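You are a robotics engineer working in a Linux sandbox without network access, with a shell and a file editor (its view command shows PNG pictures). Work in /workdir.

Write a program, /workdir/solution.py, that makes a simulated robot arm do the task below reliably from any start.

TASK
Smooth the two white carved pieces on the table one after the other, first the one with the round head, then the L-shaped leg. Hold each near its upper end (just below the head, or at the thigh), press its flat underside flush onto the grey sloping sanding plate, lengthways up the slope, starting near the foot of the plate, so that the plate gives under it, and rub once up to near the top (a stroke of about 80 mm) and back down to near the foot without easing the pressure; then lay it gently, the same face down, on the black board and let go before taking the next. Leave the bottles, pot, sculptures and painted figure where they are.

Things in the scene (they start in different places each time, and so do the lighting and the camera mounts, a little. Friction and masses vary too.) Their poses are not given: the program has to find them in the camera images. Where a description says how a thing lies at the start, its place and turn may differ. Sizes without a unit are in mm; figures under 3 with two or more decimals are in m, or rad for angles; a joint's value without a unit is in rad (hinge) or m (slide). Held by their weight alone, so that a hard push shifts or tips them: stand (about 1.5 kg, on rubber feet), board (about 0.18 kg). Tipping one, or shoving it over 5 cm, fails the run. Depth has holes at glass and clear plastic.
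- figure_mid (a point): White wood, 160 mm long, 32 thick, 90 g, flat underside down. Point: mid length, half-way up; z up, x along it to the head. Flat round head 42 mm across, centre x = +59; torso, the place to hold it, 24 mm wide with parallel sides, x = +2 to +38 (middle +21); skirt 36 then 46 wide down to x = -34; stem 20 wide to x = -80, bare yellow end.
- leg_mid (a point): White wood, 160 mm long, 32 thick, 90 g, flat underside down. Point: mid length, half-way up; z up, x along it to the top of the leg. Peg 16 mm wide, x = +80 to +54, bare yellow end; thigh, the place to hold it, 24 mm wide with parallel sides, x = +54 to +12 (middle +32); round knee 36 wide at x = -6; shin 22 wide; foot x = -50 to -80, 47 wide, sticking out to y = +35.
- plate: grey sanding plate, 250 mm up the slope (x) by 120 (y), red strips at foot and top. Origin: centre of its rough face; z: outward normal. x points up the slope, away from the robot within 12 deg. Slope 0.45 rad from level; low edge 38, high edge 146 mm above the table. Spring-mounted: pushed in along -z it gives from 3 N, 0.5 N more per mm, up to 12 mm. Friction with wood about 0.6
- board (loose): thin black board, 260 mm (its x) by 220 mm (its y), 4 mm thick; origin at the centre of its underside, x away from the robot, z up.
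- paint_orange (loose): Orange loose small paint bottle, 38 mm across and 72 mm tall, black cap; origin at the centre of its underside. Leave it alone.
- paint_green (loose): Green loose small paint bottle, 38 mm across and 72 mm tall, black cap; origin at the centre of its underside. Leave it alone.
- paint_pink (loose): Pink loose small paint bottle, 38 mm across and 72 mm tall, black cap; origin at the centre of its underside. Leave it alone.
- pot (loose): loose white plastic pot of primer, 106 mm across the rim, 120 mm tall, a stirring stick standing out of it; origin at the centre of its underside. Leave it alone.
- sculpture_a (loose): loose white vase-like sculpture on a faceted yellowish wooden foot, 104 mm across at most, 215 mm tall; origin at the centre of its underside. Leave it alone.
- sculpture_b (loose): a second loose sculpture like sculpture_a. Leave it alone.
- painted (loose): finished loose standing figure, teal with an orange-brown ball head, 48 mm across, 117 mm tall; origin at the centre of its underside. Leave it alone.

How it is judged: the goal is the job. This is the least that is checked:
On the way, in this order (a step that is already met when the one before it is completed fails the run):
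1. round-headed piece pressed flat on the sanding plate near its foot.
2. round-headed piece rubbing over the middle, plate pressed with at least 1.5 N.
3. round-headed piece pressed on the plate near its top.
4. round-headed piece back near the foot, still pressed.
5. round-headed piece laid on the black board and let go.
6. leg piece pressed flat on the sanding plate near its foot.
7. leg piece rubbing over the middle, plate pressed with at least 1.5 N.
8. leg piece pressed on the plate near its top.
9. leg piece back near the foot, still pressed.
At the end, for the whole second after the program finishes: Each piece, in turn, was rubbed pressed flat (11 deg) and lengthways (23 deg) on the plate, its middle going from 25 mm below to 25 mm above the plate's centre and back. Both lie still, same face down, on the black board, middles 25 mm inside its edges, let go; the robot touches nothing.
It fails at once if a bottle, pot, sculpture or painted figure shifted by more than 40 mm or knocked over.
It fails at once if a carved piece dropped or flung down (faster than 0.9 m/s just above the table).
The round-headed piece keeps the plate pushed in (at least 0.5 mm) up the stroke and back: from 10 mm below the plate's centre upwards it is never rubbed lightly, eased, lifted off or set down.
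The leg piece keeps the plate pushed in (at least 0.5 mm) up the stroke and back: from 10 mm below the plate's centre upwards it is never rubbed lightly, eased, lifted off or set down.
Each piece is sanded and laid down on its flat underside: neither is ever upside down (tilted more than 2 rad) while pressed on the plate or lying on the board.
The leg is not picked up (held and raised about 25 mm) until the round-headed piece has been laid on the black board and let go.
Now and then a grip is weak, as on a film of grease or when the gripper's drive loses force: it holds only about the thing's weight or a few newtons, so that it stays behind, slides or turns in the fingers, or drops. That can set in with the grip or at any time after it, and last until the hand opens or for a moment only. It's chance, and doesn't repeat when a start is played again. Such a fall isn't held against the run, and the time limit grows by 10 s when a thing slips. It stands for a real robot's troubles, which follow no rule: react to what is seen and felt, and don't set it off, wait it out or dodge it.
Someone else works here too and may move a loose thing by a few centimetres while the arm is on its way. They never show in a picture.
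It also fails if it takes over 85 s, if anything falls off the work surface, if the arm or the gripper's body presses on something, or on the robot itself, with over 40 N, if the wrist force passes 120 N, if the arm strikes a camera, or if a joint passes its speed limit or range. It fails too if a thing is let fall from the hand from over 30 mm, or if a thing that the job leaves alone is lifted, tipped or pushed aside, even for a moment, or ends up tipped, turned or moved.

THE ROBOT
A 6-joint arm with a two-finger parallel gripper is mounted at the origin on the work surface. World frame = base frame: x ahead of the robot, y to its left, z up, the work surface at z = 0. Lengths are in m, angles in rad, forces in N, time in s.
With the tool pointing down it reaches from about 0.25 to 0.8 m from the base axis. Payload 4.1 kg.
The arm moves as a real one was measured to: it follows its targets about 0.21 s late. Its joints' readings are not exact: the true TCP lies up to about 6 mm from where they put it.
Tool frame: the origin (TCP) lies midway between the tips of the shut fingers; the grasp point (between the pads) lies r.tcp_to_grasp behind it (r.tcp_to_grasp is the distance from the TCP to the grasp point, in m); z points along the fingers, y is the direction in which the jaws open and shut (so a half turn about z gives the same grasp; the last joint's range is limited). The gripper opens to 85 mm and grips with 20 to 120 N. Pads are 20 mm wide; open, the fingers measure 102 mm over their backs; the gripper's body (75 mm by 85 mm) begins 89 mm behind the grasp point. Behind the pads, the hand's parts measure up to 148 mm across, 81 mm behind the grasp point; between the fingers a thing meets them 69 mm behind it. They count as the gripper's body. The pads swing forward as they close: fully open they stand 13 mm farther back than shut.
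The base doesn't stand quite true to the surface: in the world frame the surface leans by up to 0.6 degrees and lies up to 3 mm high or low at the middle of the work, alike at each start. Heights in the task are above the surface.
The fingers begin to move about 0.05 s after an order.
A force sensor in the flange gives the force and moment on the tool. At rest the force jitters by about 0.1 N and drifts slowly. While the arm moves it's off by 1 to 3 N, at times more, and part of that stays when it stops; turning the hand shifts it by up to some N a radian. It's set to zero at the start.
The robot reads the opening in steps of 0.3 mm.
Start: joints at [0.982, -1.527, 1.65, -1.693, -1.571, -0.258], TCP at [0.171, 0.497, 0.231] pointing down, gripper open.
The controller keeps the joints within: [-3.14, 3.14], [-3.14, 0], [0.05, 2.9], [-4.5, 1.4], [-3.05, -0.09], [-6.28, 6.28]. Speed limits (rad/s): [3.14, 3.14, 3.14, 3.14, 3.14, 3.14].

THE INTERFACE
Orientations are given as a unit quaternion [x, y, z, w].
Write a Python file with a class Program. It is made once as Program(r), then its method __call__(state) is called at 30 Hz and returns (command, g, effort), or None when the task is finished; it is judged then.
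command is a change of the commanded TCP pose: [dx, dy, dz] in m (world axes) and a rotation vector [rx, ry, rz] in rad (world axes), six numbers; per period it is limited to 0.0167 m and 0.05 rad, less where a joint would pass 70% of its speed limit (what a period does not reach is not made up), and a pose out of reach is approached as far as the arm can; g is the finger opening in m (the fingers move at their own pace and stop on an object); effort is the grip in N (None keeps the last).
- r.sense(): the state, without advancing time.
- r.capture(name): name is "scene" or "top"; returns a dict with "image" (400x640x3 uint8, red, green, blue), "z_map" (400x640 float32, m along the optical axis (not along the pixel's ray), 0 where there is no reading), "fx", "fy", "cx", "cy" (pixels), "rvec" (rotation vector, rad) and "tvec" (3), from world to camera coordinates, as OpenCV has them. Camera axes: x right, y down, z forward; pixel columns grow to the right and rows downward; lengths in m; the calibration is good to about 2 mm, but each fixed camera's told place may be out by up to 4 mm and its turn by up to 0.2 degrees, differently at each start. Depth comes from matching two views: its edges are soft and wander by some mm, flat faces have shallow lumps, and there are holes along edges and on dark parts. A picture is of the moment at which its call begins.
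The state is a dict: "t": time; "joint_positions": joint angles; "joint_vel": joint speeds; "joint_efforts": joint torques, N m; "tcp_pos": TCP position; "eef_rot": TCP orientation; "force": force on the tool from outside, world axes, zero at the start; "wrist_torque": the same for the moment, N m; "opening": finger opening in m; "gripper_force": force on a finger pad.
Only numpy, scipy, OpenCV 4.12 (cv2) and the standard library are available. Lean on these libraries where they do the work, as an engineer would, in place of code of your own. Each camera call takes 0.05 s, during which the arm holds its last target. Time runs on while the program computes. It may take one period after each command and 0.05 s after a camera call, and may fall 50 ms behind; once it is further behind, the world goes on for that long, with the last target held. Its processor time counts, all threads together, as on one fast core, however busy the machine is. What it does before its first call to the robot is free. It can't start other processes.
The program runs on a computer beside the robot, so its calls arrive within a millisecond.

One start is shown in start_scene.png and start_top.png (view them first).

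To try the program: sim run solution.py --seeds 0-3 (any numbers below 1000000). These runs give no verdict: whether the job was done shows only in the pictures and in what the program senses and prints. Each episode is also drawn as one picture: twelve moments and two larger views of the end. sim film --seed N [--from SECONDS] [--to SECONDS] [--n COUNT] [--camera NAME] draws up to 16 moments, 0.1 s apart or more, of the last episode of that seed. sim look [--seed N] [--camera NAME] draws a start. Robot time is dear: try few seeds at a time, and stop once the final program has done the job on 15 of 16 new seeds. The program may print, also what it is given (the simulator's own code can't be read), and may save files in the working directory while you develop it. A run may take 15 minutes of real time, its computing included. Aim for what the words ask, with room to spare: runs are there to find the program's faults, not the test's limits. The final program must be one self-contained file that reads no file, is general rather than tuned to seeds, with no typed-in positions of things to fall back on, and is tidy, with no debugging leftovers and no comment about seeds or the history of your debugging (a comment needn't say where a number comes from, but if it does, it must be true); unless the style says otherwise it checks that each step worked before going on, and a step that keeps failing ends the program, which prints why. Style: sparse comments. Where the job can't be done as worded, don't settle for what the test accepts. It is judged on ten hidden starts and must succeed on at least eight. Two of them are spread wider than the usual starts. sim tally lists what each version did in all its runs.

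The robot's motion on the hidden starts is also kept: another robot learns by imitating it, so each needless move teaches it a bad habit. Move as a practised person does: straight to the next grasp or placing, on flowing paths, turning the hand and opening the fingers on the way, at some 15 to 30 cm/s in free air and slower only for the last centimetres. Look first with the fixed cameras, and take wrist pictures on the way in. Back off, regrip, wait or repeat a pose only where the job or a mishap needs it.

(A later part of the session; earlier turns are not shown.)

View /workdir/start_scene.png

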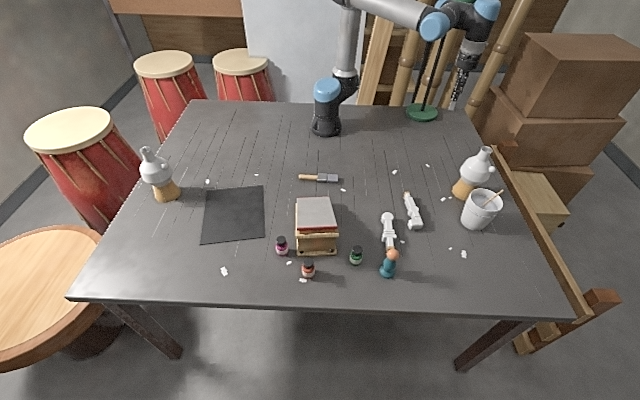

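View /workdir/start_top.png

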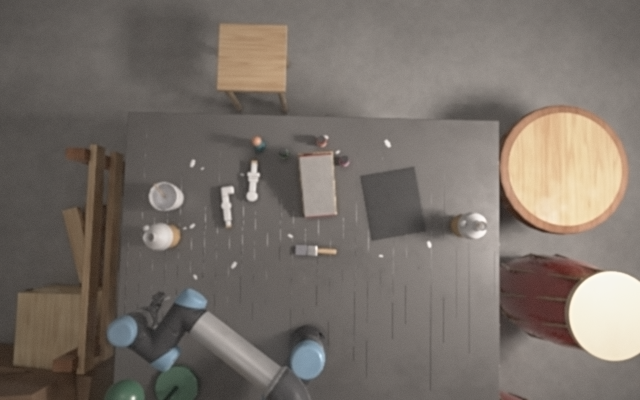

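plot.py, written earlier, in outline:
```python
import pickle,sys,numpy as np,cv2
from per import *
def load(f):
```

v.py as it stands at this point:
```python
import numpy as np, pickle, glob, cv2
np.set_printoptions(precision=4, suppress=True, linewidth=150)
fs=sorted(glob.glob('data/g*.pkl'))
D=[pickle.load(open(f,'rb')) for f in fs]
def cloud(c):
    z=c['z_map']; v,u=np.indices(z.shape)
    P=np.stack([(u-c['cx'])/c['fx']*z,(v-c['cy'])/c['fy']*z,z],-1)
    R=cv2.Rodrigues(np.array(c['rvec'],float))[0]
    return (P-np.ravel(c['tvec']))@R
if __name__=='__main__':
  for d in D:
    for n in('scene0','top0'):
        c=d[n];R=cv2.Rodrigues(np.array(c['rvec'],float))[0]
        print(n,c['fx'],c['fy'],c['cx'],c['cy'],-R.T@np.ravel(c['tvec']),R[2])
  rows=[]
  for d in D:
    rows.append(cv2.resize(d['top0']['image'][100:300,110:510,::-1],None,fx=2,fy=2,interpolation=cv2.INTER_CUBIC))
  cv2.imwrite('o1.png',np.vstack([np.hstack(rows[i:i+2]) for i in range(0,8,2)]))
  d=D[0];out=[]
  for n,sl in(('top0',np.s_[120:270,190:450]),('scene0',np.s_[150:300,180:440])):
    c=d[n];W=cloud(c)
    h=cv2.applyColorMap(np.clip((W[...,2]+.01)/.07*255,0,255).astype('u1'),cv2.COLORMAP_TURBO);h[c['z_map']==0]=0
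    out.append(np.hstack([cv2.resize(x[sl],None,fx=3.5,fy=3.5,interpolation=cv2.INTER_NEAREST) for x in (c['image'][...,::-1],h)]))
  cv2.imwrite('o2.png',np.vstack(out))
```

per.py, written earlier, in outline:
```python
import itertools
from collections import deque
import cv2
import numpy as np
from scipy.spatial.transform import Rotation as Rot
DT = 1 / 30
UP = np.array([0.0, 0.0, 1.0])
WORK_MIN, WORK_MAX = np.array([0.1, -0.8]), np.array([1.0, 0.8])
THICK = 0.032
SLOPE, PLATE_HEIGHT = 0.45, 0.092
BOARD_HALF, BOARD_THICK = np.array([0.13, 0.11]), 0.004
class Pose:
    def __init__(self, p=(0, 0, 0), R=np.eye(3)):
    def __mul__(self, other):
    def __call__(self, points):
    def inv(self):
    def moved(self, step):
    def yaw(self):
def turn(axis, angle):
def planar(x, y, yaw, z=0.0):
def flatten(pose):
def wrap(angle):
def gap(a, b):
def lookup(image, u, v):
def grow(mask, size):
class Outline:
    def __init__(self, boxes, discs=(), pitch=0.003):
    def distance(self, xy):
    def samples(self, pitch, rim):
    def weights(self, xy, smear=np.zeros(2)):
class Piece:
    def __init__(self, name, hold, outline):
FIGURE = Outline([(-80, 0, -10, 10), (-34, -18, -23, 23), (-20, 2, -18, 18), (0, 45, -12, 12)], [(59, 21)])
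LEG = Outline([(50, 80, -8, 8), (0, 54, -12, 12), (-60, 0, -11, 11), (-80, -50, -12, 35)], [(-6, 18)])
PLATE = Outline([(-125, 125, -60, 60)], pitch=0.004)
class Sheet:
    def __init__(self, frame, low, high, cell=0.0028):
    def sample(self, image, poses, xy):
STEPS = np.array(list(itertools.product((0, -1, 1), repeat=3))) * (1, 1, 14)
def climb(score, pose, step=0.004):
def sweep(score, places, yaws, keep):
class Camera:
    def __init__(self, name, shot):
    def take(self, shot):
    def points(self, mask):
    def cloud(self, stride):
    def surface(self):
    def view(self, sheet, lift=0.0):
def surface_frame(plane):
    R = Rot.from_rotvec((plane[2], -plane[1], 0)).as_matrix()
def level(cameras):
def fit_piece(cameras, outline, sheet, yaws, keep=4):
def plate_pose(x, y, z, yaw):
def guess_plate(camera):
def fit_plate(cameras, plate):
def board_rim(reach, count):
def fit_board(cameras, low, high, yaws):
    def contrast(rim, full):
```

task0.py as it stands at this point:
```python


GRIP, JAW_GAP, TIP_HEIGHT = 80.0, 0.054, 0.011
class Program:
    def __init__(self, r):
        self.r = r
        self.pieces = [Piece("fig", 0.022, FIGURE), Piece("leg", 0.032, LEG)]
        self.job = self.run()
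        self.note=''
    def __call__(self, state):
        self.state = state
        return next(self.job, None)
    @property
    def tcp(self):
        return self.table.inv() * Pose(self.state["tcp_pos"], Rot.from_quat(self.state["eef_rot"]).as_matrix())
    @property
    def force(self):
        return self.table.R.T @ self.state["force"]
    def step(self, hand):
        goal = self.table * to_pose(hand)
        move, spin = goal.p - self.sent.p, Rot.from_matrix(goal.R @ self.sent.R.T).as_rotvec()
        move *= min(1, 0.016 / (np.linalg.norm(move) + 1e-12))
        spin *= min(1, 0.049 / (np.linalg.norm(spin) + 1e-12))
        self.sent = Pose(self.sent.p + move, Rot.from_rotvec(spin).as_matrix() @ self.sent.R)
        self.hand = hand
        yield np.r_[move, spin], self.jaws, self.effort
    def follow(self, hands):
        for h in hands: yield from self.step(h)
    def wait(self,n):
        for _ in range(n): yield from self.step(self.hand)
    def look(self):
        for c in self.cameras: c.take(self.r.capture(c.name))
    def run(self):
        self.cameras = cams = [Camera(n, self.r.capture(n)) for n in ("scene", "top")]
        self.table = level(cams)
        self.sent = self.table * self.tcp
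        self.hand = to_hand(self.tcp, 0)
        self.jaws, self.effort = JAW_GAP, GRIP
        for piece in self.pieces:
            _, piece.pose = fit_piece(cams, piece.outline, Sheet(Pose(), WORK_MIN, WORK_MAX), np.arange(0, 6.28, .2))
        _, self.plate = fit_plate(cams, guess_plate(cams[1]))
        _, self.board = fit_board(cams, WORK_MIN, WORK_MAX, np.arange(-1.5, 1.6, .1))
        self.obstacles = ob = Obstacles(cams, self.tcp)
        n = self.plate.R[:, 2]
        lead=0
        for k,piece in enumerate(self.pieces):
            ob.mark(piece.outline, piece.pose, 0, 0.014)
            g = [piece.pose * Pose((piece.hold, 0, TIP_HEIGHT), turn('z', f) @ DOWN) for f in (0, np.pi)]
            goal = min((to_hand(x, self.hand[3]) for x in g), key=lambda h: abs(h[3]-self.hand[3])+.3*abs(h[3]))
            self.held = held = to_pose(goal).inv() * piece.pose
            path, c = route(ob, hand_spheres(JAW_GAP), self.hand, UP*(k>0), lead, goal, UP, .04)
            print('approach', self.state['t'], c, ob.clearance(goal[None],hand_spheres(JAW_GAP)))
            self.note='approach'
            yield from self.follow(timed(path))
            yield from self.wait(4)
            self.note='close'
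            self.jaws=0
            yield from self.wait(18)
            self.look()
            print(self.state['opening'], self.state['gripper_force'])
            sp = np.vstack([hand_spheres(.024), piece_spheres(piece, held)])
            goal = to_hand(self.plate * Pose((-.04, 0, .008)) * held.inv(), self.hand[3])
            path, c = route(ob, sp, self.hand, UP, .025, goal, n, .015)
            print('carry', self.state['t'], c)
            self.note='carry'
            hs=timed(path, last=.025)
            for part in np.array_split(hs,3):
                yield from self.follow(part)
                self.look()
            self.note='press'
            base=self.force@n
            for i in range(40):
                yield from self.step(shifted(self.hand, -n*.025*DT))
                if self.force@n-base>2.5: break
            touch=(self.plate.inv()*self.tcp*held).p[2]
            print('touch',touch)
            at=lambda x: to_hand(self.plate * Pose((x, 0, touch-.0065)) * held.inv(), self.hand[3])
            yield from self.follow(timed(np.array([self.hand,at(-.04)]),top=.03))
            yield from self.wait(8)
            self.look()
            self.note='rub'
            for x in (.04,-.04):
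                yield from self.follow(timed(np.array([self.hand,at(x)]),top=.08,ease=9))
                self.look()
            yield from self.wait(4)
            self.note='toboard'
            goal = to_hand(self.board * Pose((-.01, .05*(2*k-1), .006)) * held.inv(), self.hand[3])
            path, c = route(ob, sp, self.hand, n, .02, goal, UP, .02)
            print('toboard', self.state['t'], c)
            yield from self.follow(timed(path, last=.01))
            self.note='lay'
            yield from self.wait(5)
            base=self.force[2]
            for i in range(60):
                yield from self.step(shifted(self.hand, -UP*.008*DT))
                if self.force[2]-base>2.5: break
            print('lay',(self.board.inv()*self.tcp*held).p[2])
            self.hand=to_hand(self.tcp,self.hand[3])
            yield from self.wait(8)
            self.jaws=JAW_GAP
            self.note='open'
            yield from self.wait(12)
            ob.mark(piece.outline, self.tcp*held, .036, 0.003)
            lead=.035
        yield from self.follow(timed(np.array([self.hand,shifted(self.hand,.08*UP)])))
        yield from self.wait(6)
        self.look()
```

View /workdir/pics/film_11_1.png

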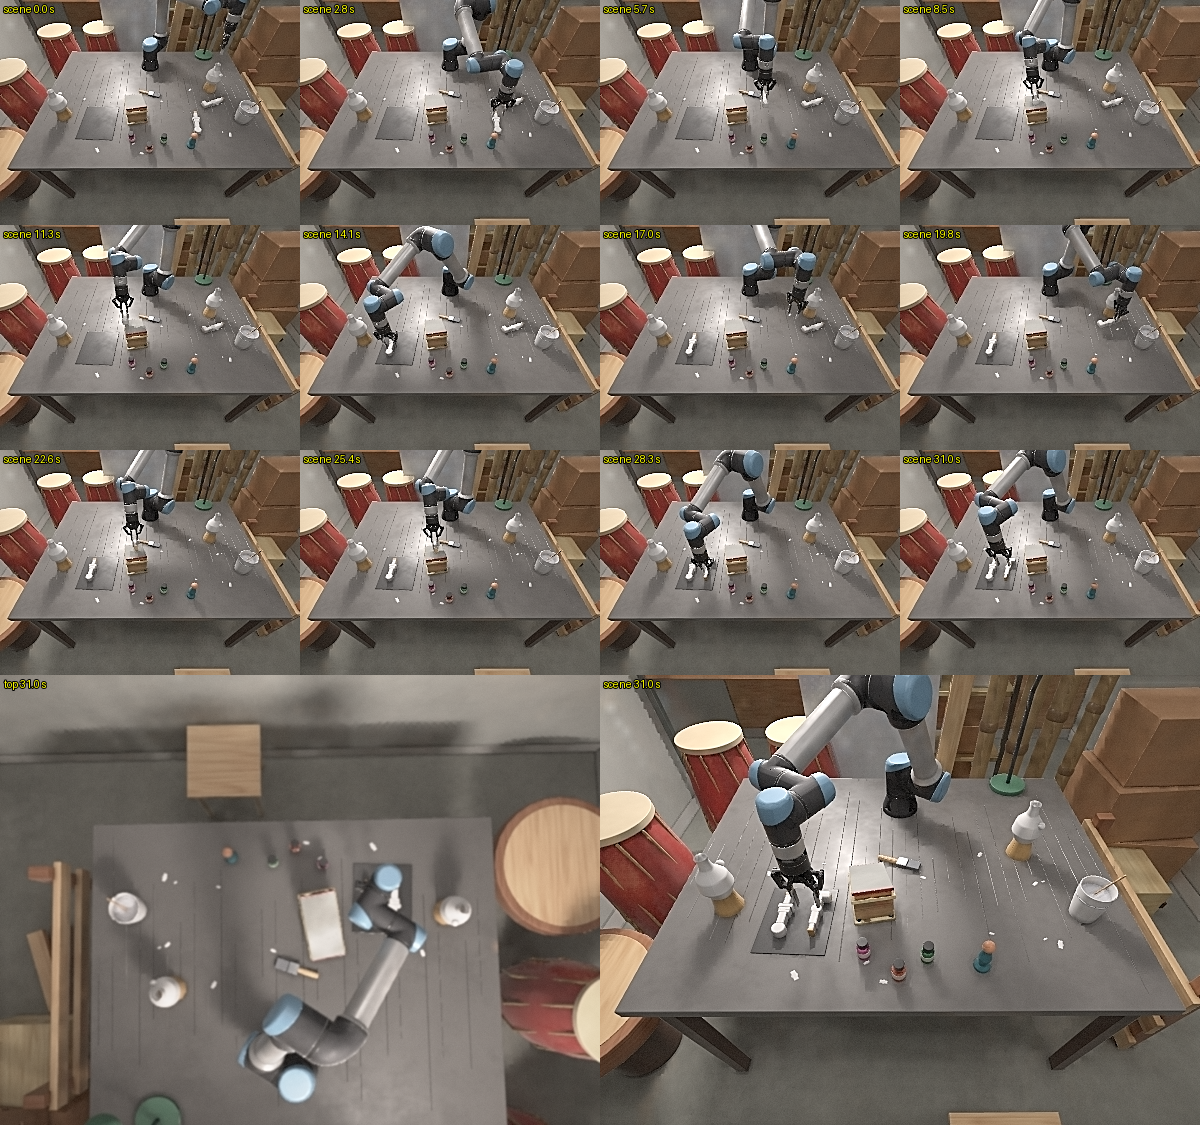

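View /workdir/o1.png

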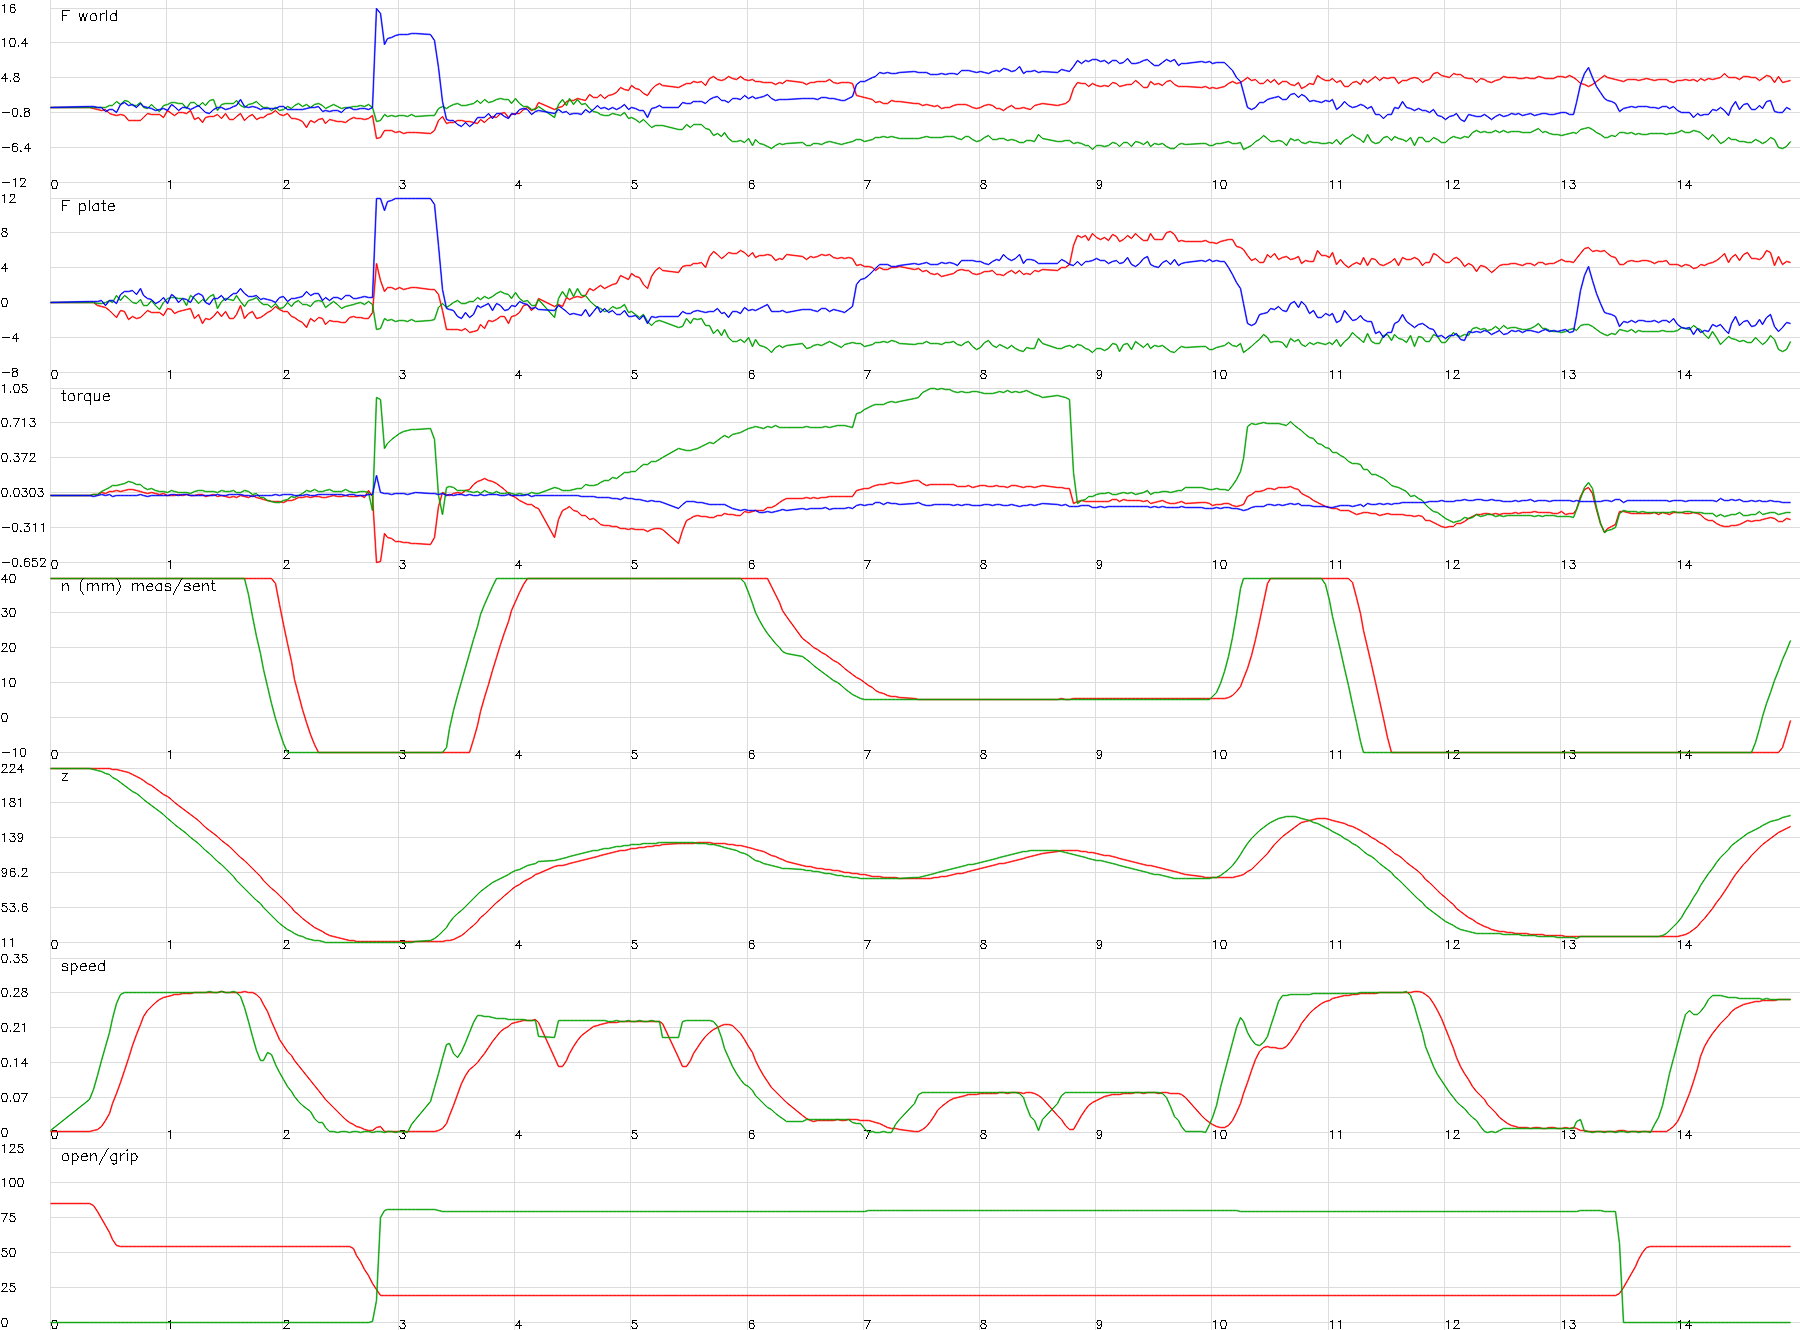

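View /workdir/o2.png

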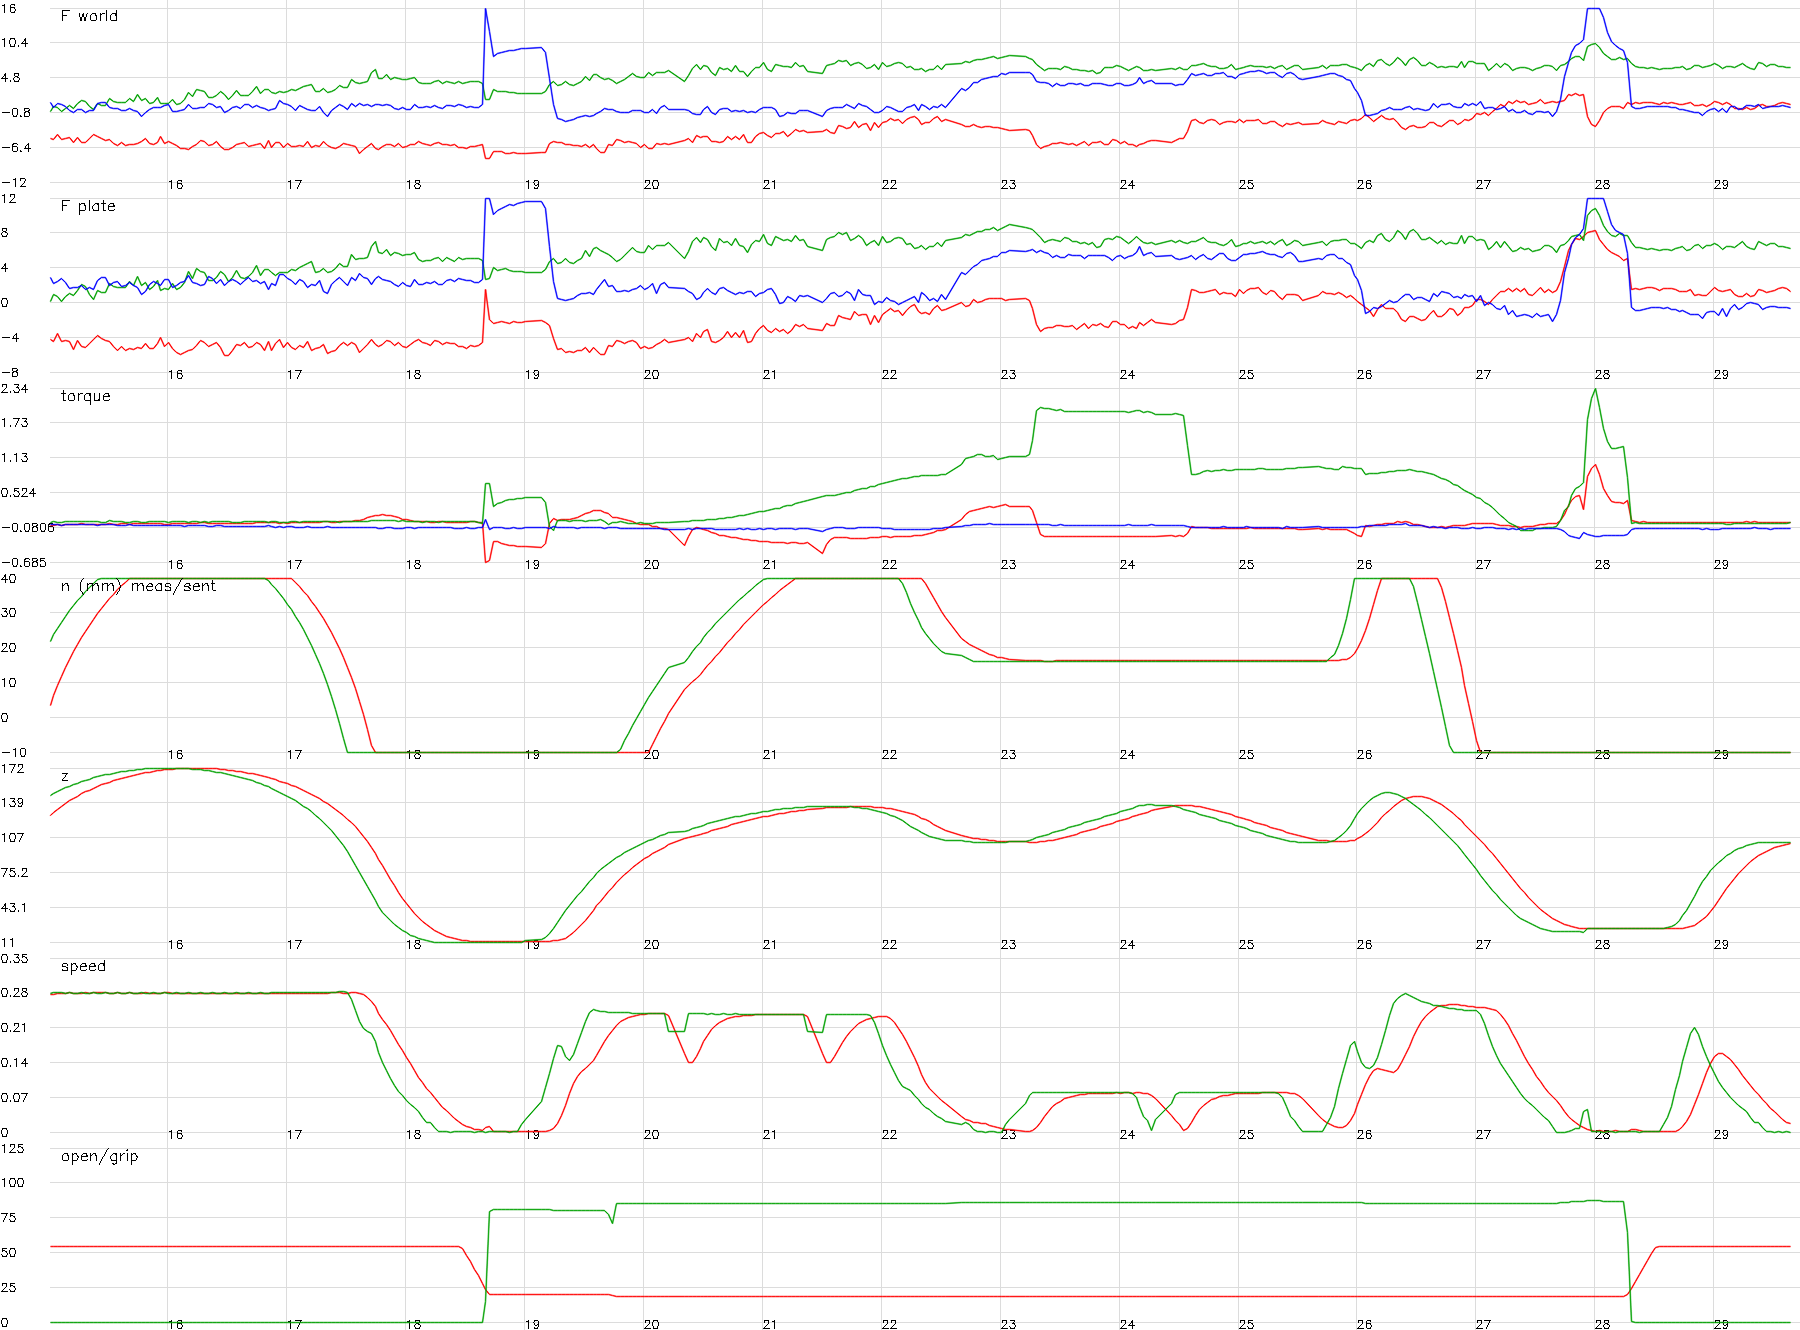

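```bash
cd /workdir; cat > shots.py <<'E'
from plot import *
from scipy.spatial.transform import Rotation as Rot
d=load(sys.argv[1]);t0,t1=map(float,sys.argv[2:4]);out={'scene':[],'top':[]}
for t,n,c,st,i in d['shots']:
    if not t0<=t<=t1: continue
    cam=Camera(n,c);p=cam.pose.inv()(st['tcp_pos']);u,v=p[:2]/p[2]*cam.f+cam.c
    im=cv2.resize(cv2.getRectSubPix(c['image'][...,::-1].copy(),(90,90),(u,v)),None,fx=3.3,fy=3.3,interpolation=cv2.INTER_CUBIC)
    cv2.putText(im,'%s %.2f'%(n,t),(3,14),0,.5,(0,255,255));cv2.circle(im,(148,148),2,(0,0,255),-1);out[n].append(im)
ims=out['scene']+out['top'];k=6
ims+=[ims[0]*0]*(-len(ims)%k)
cv2.imwrite('o1.png',np.vstack([np.hstack(ims[i:i+k]) for i in range(0,len(ims),k)]))
E
python3 shots.py logs/25931_2401.pkl 3 25; python3 - <<'E'
from plot import *
np.set_printoptions(precision=3,suppress=True,linewidth=170)
d=load('logs/25931_2401.pkl')
for l in d['log']:
    if 19.1<l['t']<20.1: print(round(l['t'],2),l['tcp_pos'],l['force'],l['wrist_torque'],l['opening'],round(l['gripper_force'],1))
E
```

View /workdir/o1.png

```text
19.14 [0.437 0.472 0.013] [-7.295  2.269  9.642] [-0.432  0.438 -0.087] 0.0195 80.9
19.18 [0.437 0.472 0.013] [-7.177  2.554  8.762] [-0.359  0.346 -0.081] 0.0195 80.9
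19.21 [0.437 0.471 0.013] [-5.877  3.751  4.701] [-0.014 -0.069 -0.099] 0.0195 80.7
19.24 [0.437 0.471 0.013] [-5.527  4.21   0.44 ] [ 0.076 -0.131 -0.072] 0.0195 80.2
19.27 [0.436 0.471 0.013] [-5.718  3.609 -1.819] [ 0.043  0.03  -0.085] 0.0195 80.1
19.31 [0.436 0.471 0.014] [-5.636  3.74  -1.977] [ 0.055  0.033 -0.084] 0.0195 80.1
19.34 [0.436 0.471 0.016] [-5.994  4.123 -2.218] [ 0.055  0.033 -0.084] 0.0195 80.1
19.38 [0.436 0.471 0.018] [-5.9    3.71  -2.079] [ 0.06   0.024 -0.079] 0.0195 80.1
19.41 [0.436 0.471 0.021] [-6.069  3.523 -2.022] [ 0.073  0.034 -0.091] 0.0195 80.1
19.44 [0.436 0.471 0.024] [-6.09   3.871 -1.632] [ 0.085  0.039 -0.096] 0.0195 80.1
19.48 [0.436 0.471 0.028] [-6.218  4.141 -1.445] [ 0.121  0.033 -0.092] 0.0195 80.1
19.51 [0.437 0.47  0.032] [-6.009  5.019 -1.247] [ 0.15   0.025 -0.089] 0.0195 80.1
19.54 [0.437 0.469 0.037] [-6.444  4.308 -1.406] [ 0.172  0.03  -0.092] 0.0195 80.1
19.57 [0.437 0.468 0.041] [-5.96   5.259 -1.346] [ 0.203  0.042 -0.087] 0.0195 80.1
19.61 [0.437 0.466 0.045] [-6.545  5.288 -0.959] [ 0.205  0.032 -0.081] 0.0195 80.1
19.64 [0.437 0.462 0.05 ] [-7.233  4.878 -0.646] [ 0.213  0.046 -0.092] 0.0195 80.1
19.68 [0.437 0.459 0.054] [-7.33   4.569 -0.122] [ 0.176  0.021 -0.095] 0.0195 80.0
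19.71 [0.438 0.454 0.058] [-6.043  4.611 -0.386] [ 0.161 -0.032 -0.084] 0.0195 77.1
19.74 [0.438 0.449 0.063] [-6.182  4.271 -0.409] [ 0.082  0.008 -0.089] 0.019174999999999998 70.4
19.77 [0.438 0.443 0.067] [-5.175  3.893 -0.664] [ 0.09   0.006 -0.092] 0.0182 85.3
19.81 [0.439 0.437 0.07 ] [-5.302  4.13  -0.752] [ 0.076  0.012 -0.106] 0.0182 85.3
19.84 [0.439 0.43  0.074] [-5.636  4.549 -0.756] [ 0.056  0.001 -0.098] 0.0182 85.3
19.88 [0.44  0.423 0.077] [-5.532  5.034 -0.758] [ 0.038 -0.008 -0.1  ] 0.0182 85.4
19.91 [0.44  0.416 0.08 ] [-5.597  5.527 -0.452] [ 0.01  -0.008 -0.1  ] 0.0182 85.4
19.94 [0.44  0.409 0.083] [-5.769  4.94  -0.5  ] [-0.008 -0.009 -0.097] 0.0182 85.4
19.98 [0.441 0.402 0.086] [-6.474  4.758 -0.524] [-0.025 -0.007 -0.111] 0.0182 85.4
20.01 [0.441 0.394 0.088] [-6.038  4.858 -0.801] [-0.033 -0.009 -0.099] 0.0182 85.4
20.04 [0.442 0.387 0.091] [-6.529  5.606 -0.74 ] [-0.04  -0.008 -0.102] 0.0182 85.4
20.07 [0.442 0.379 0.093] [-6.565  5.105 -0.26 ] [-0.076 -0.008 -0.103] 0.0182 85.4
```

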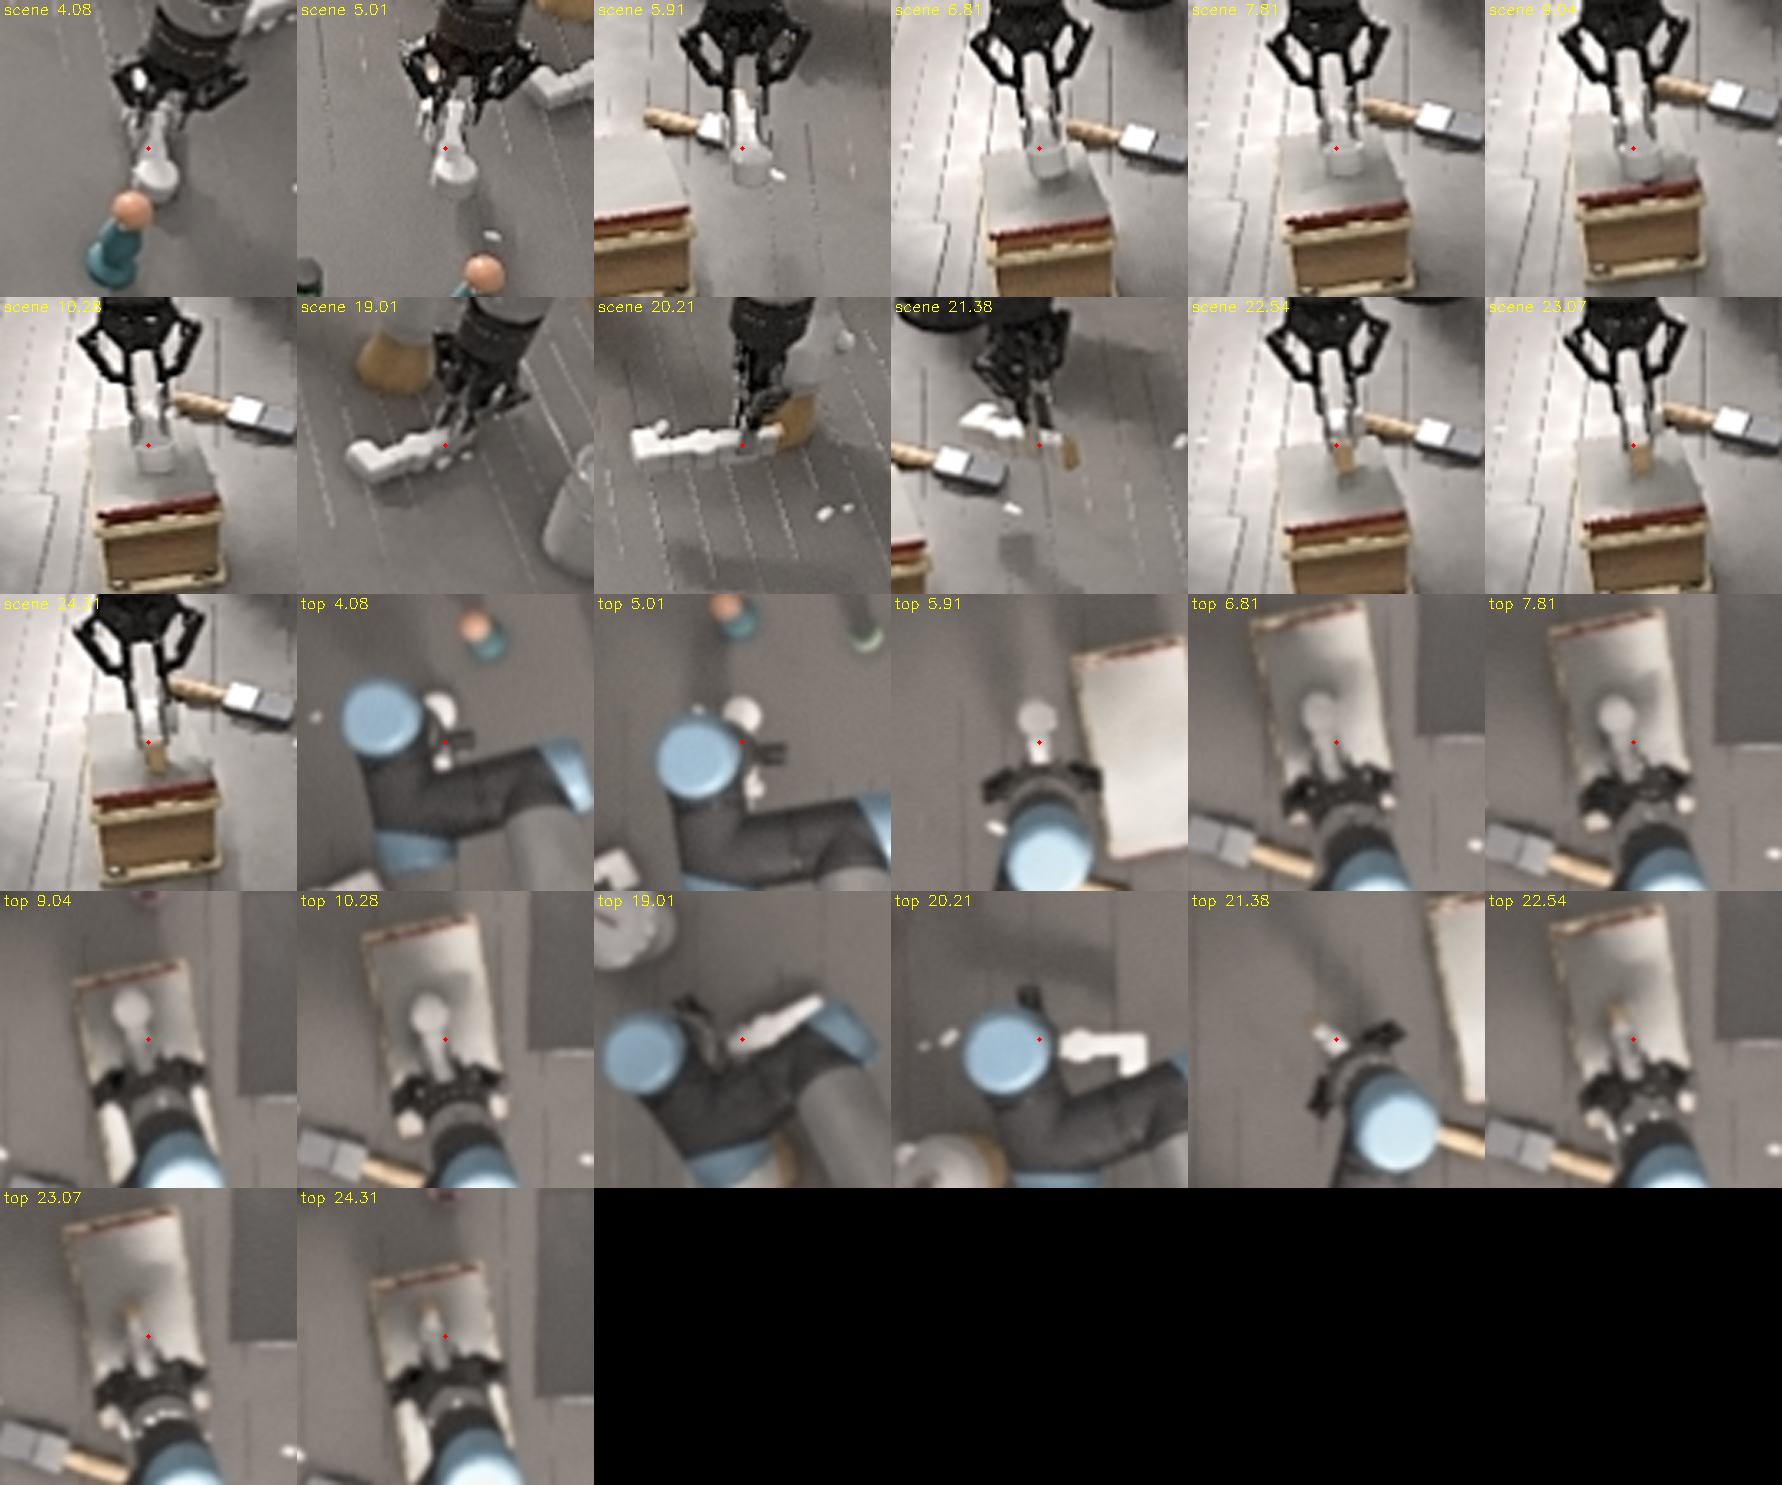

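```bash
cd /workdir; cat > t2.py <<'E'
from v import *
from per import *
acc={}
for d in D:
  for k in '01':
    cams=[Camera(n,d[n+k]) for n in('scene','top')];level(cams)
    sh=Sheet(Pose(),WORK_MIN,WORK_MAX)
    for j,o in enumerate((FIGURE,LEG)):
        s,p=fit_piece(cams,o,sh,np.arange(0,6.28,.2))
        for c in cams:
            q=fit_piece([c],o,Sheet(p,(-.15,-.12),(.15,.12)),[0],1)[1]
            h,col=c.view(Sheet(q,(-.1,-.045),(.1,.045),.001),.032)
            acc.setdefault((j,c.name),[]).append(np.dstack([h,col]))
rows=[]
for k,a in acc.items():
    m=np.nanmean(a,0)
    print(k,(m[43:48,20:181:6,0].mean(0)*1e3).round().astype(int))
    rows.append(cv2.resize(np.hstack([m[...,:0:-1].astype('u1'),cv2.applyColorMap(np.clip(m[...,0]/.04*255,0,255).astype('u1'),cv2.COLORMAP_TURBO)]),None,fx=3,fy=3))
cv2.imwrite('o1.png',np.vstack(rows))
from plot import load
d=load('logs/25930_2402.pkl');L=d['log'];t=np.array([l['t'] for l in L]);p=np.array([l['tcp_pos'] for l in L]);s=np.array([l['sent'] for l in L])
tt=np.arange(0,t[-1],.002);S=s[np.searchsorted(t,tt,'right')-1]
from scipy.signal import lfilter
r=[]
for dl in np.arange(0,.2,.01):
  for ta in np.arange(.02,.22,.01):
    a=np.exp(-.002/ta);y=lfilter([1-a],[1,-a],S-S[0],axis=0)+S[0]
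    e=np.array([np.interp(t-dl,tt,c) for c in y.T]).T-p;r.append((np.sqrt((e**2).mean()),dl,ta))
print(sorted(r)[:3])
q=np.array([l['joint_positions'] for l in L]);print(q[::90])
E
python3 t2.py
```

View /workdir/o1.png

```text
(0, 'scene') [18 31 32 32 32 31 31 31 31 31 31 31 32 31 31 31 31 31 31 31 31 31 32 32 32 32 25]
(0, 'top') [16 27 30 30 31 31 31 32 31 33 33 32 31 32 31 31 31 31 31 31 30 31 32 33 32 31 25]
(1, 'scene') [16 29 31 31 31 31 31 31 31 31 31 31 32 32 32 31 31 32 32 31 31 31 30 29 29 29 27]
(1, 'top') [16 29 31 31 33 33 32 32 32 33 31 32 31 33 31 30 30 30 30 31 29 31 29 28 27 28 24]
[(np.float64(0.0005437327748878179), np.float64(0.1), np.float64(0.11999999999999998)), (np.float64(0.0005957662241644836), np.float64(0.11), np.float64(0.10999999999999999)), (np.float64(0.0006109207647966155), np.float64(0.09), np.float64(0.12999999999999998))]
[[ 0.9819 -1.5271  1.6496 -1.6932 -1.5708 -0.2582]
 [ 0.4121 -1.1893  1.8235 -2.1983 -1.5638 -1.1529]
 [-0.6522 -1.7622  2.4153 -2.6223 -1.3801 -0.419 ]
 [-0.6433 -1.7192  2.4158 -2.6695 -1.3834 -0.4104]
 [-0.8093 -0.8412  1.2402 -1.9604 -1.5753 -0.9223]
 [-0.3756 -1.4959  1.7944 -1.8594 -1.5711  0.3031]
 [-0.303  -1.731   2.1947 -2.2695 -1.6217  0.2366]
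 [-0.5637 -1.5831  2.1889 -2.5915 -1.4151 -0.3362]
 [-0.7092 -0.9885  1.4462 -2.0206 -1.5721 -0.8199]]
```

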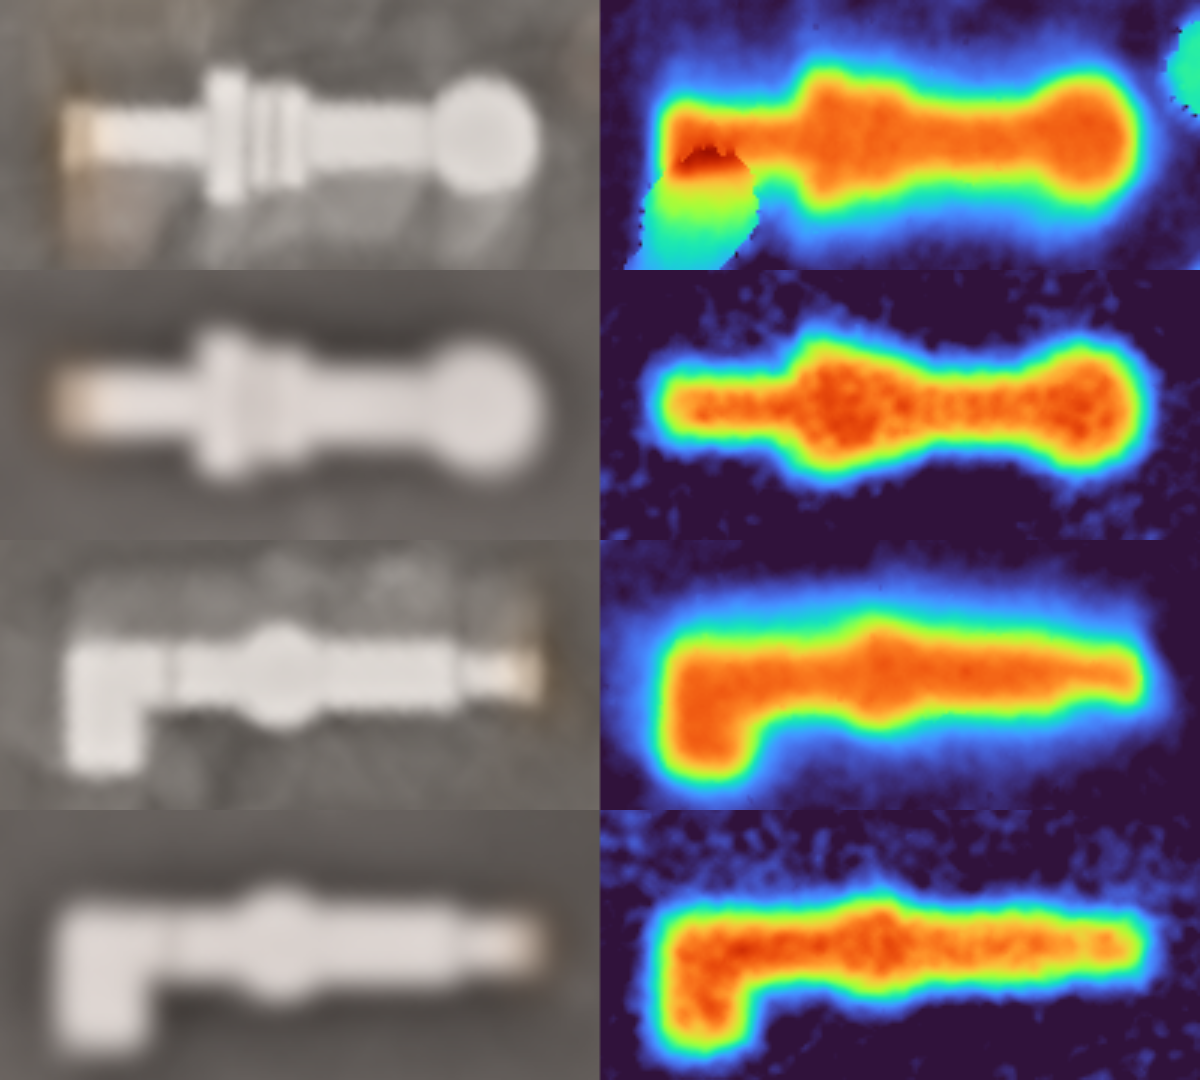

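```bash
cd /workdir; python3 - <<'E'
s=open('task0.py').read()
s=s.replace("""            self.note='toboard'
""","""            L=self._log[-75:]
            F=np.array([l['force'] for l in L])@self.plate.R
            print('mu', (np.median(F[45:65,0])-np.median(F[10:30,0]))/2/(np.median(F[:,2])-base), np.median(F[:,2])-base)
            yield from self.follow(timed(np.array([self.hand,shifted(self.hand,.0065*n)])))
            yield from self.wait(8)
            self.jaws=.06
            for i in range(6):
                yield from self.wait(6)
                self.look()
                s_,p=fit_piece(cams,piece.outline,Sheet(self.plate,(-.25,-.1),(.1,.1)),[0],1)
                print(s_, p and self.plate.inv()(p.p))
            return
""")
s=s.replace("0.054, 0.011","0.054, 0.009")
open('task1.py','w').write(s)
E
cat per.py mot.py task1.py harness.py > dev.py; sim run dev.py --seeds 3-5
```

```text
seed 3: stopped at 2.61 s: the force at the wrist passed 120 N (2.61 s, 0.21 s of it while the program computed)
  peaks (forces smoothed over 0.04 s; joint_speed as a share of its limit): {'wrist_N': 121.27, 'joint_speed': 0.16}; upsets: ['figure was moved 25 mm at 1.3 s']
  printed:
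    approach 0.0 0.053007811248302464 [0.03994781]
seed 4: ran (13.87 s, 0.21 s of it while the program computed)
  peaks (forces smoothed over 0.04 s; joint_speed as a share of its limit): {'wrist_N': 9.07, 'joint_speed': 0.36}
  printed:
    approach 0.0 0.020607884526252746 [0.01859362]
    0.0195 81.23859065584838
    carry 4.1083 0.005578219279646874
    touch -0.0027856333824738608
    mu 0.39318204673328006 6.3534648660613104
    0.4147699 [-0.0575  0.0064  0.    ]
    0.2348731 [-0.1231  0.0037  0.    ]
    0.19006291 [-0.1291  0.0042  0.    ]
    0.19778913 [-0.1282 -0.0023  0.    ]
    0.20128392 [-1.27700003e-01 -3.80000023e-03 -2.77555756e-17]
    0.21071546 [-1.19599997e-01  1.19999977e-03 -2.77555756e-17]
    log /workdir/logs/26156_6836.pkl
seed 5: ran (13.47 s, 0.27 s of it while the program computed)
  peaks (forces smoothed over 0.04 s; joint_speed as a share of its limit): {'wrist_N': 9.54, 'joint_speed': 0.16}
  printed:
    approach 0.0 0.08352197700738907 [0.11796083]
    0.0195 80.98961460224892
    carry 3.3083 0.006061700493097306
    touch -0.0011244971477754415
    mu 0.3242848179905033 5.992140320262962
    0.36914915 [-5.05999993e-02  4.79999998e-03 -2.77555756e-17]
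    0.17825064 [-0.0749 -0.0439  0.    ]
    0.18484116 [-0.0632 -0.0404  0.    ]
    0.17579135 [-0.0968  0.037   0.    ]
    0.204216 [-9.93999969e-02 -4.04000018e-02  2.77555756e-17]
    0.17509933 [-0.0941  0.0399  0.    ]
    log /workdir/logs/26156_6837.pkl
seed 3 drawn, picture: /workdir/pics/film_14_3.png
seed 4 drawn, picture: /workdir/pics/film_14_4.png
seed 5 drawn, picture: /workdir/pics/film_14_5.png
3 run
```

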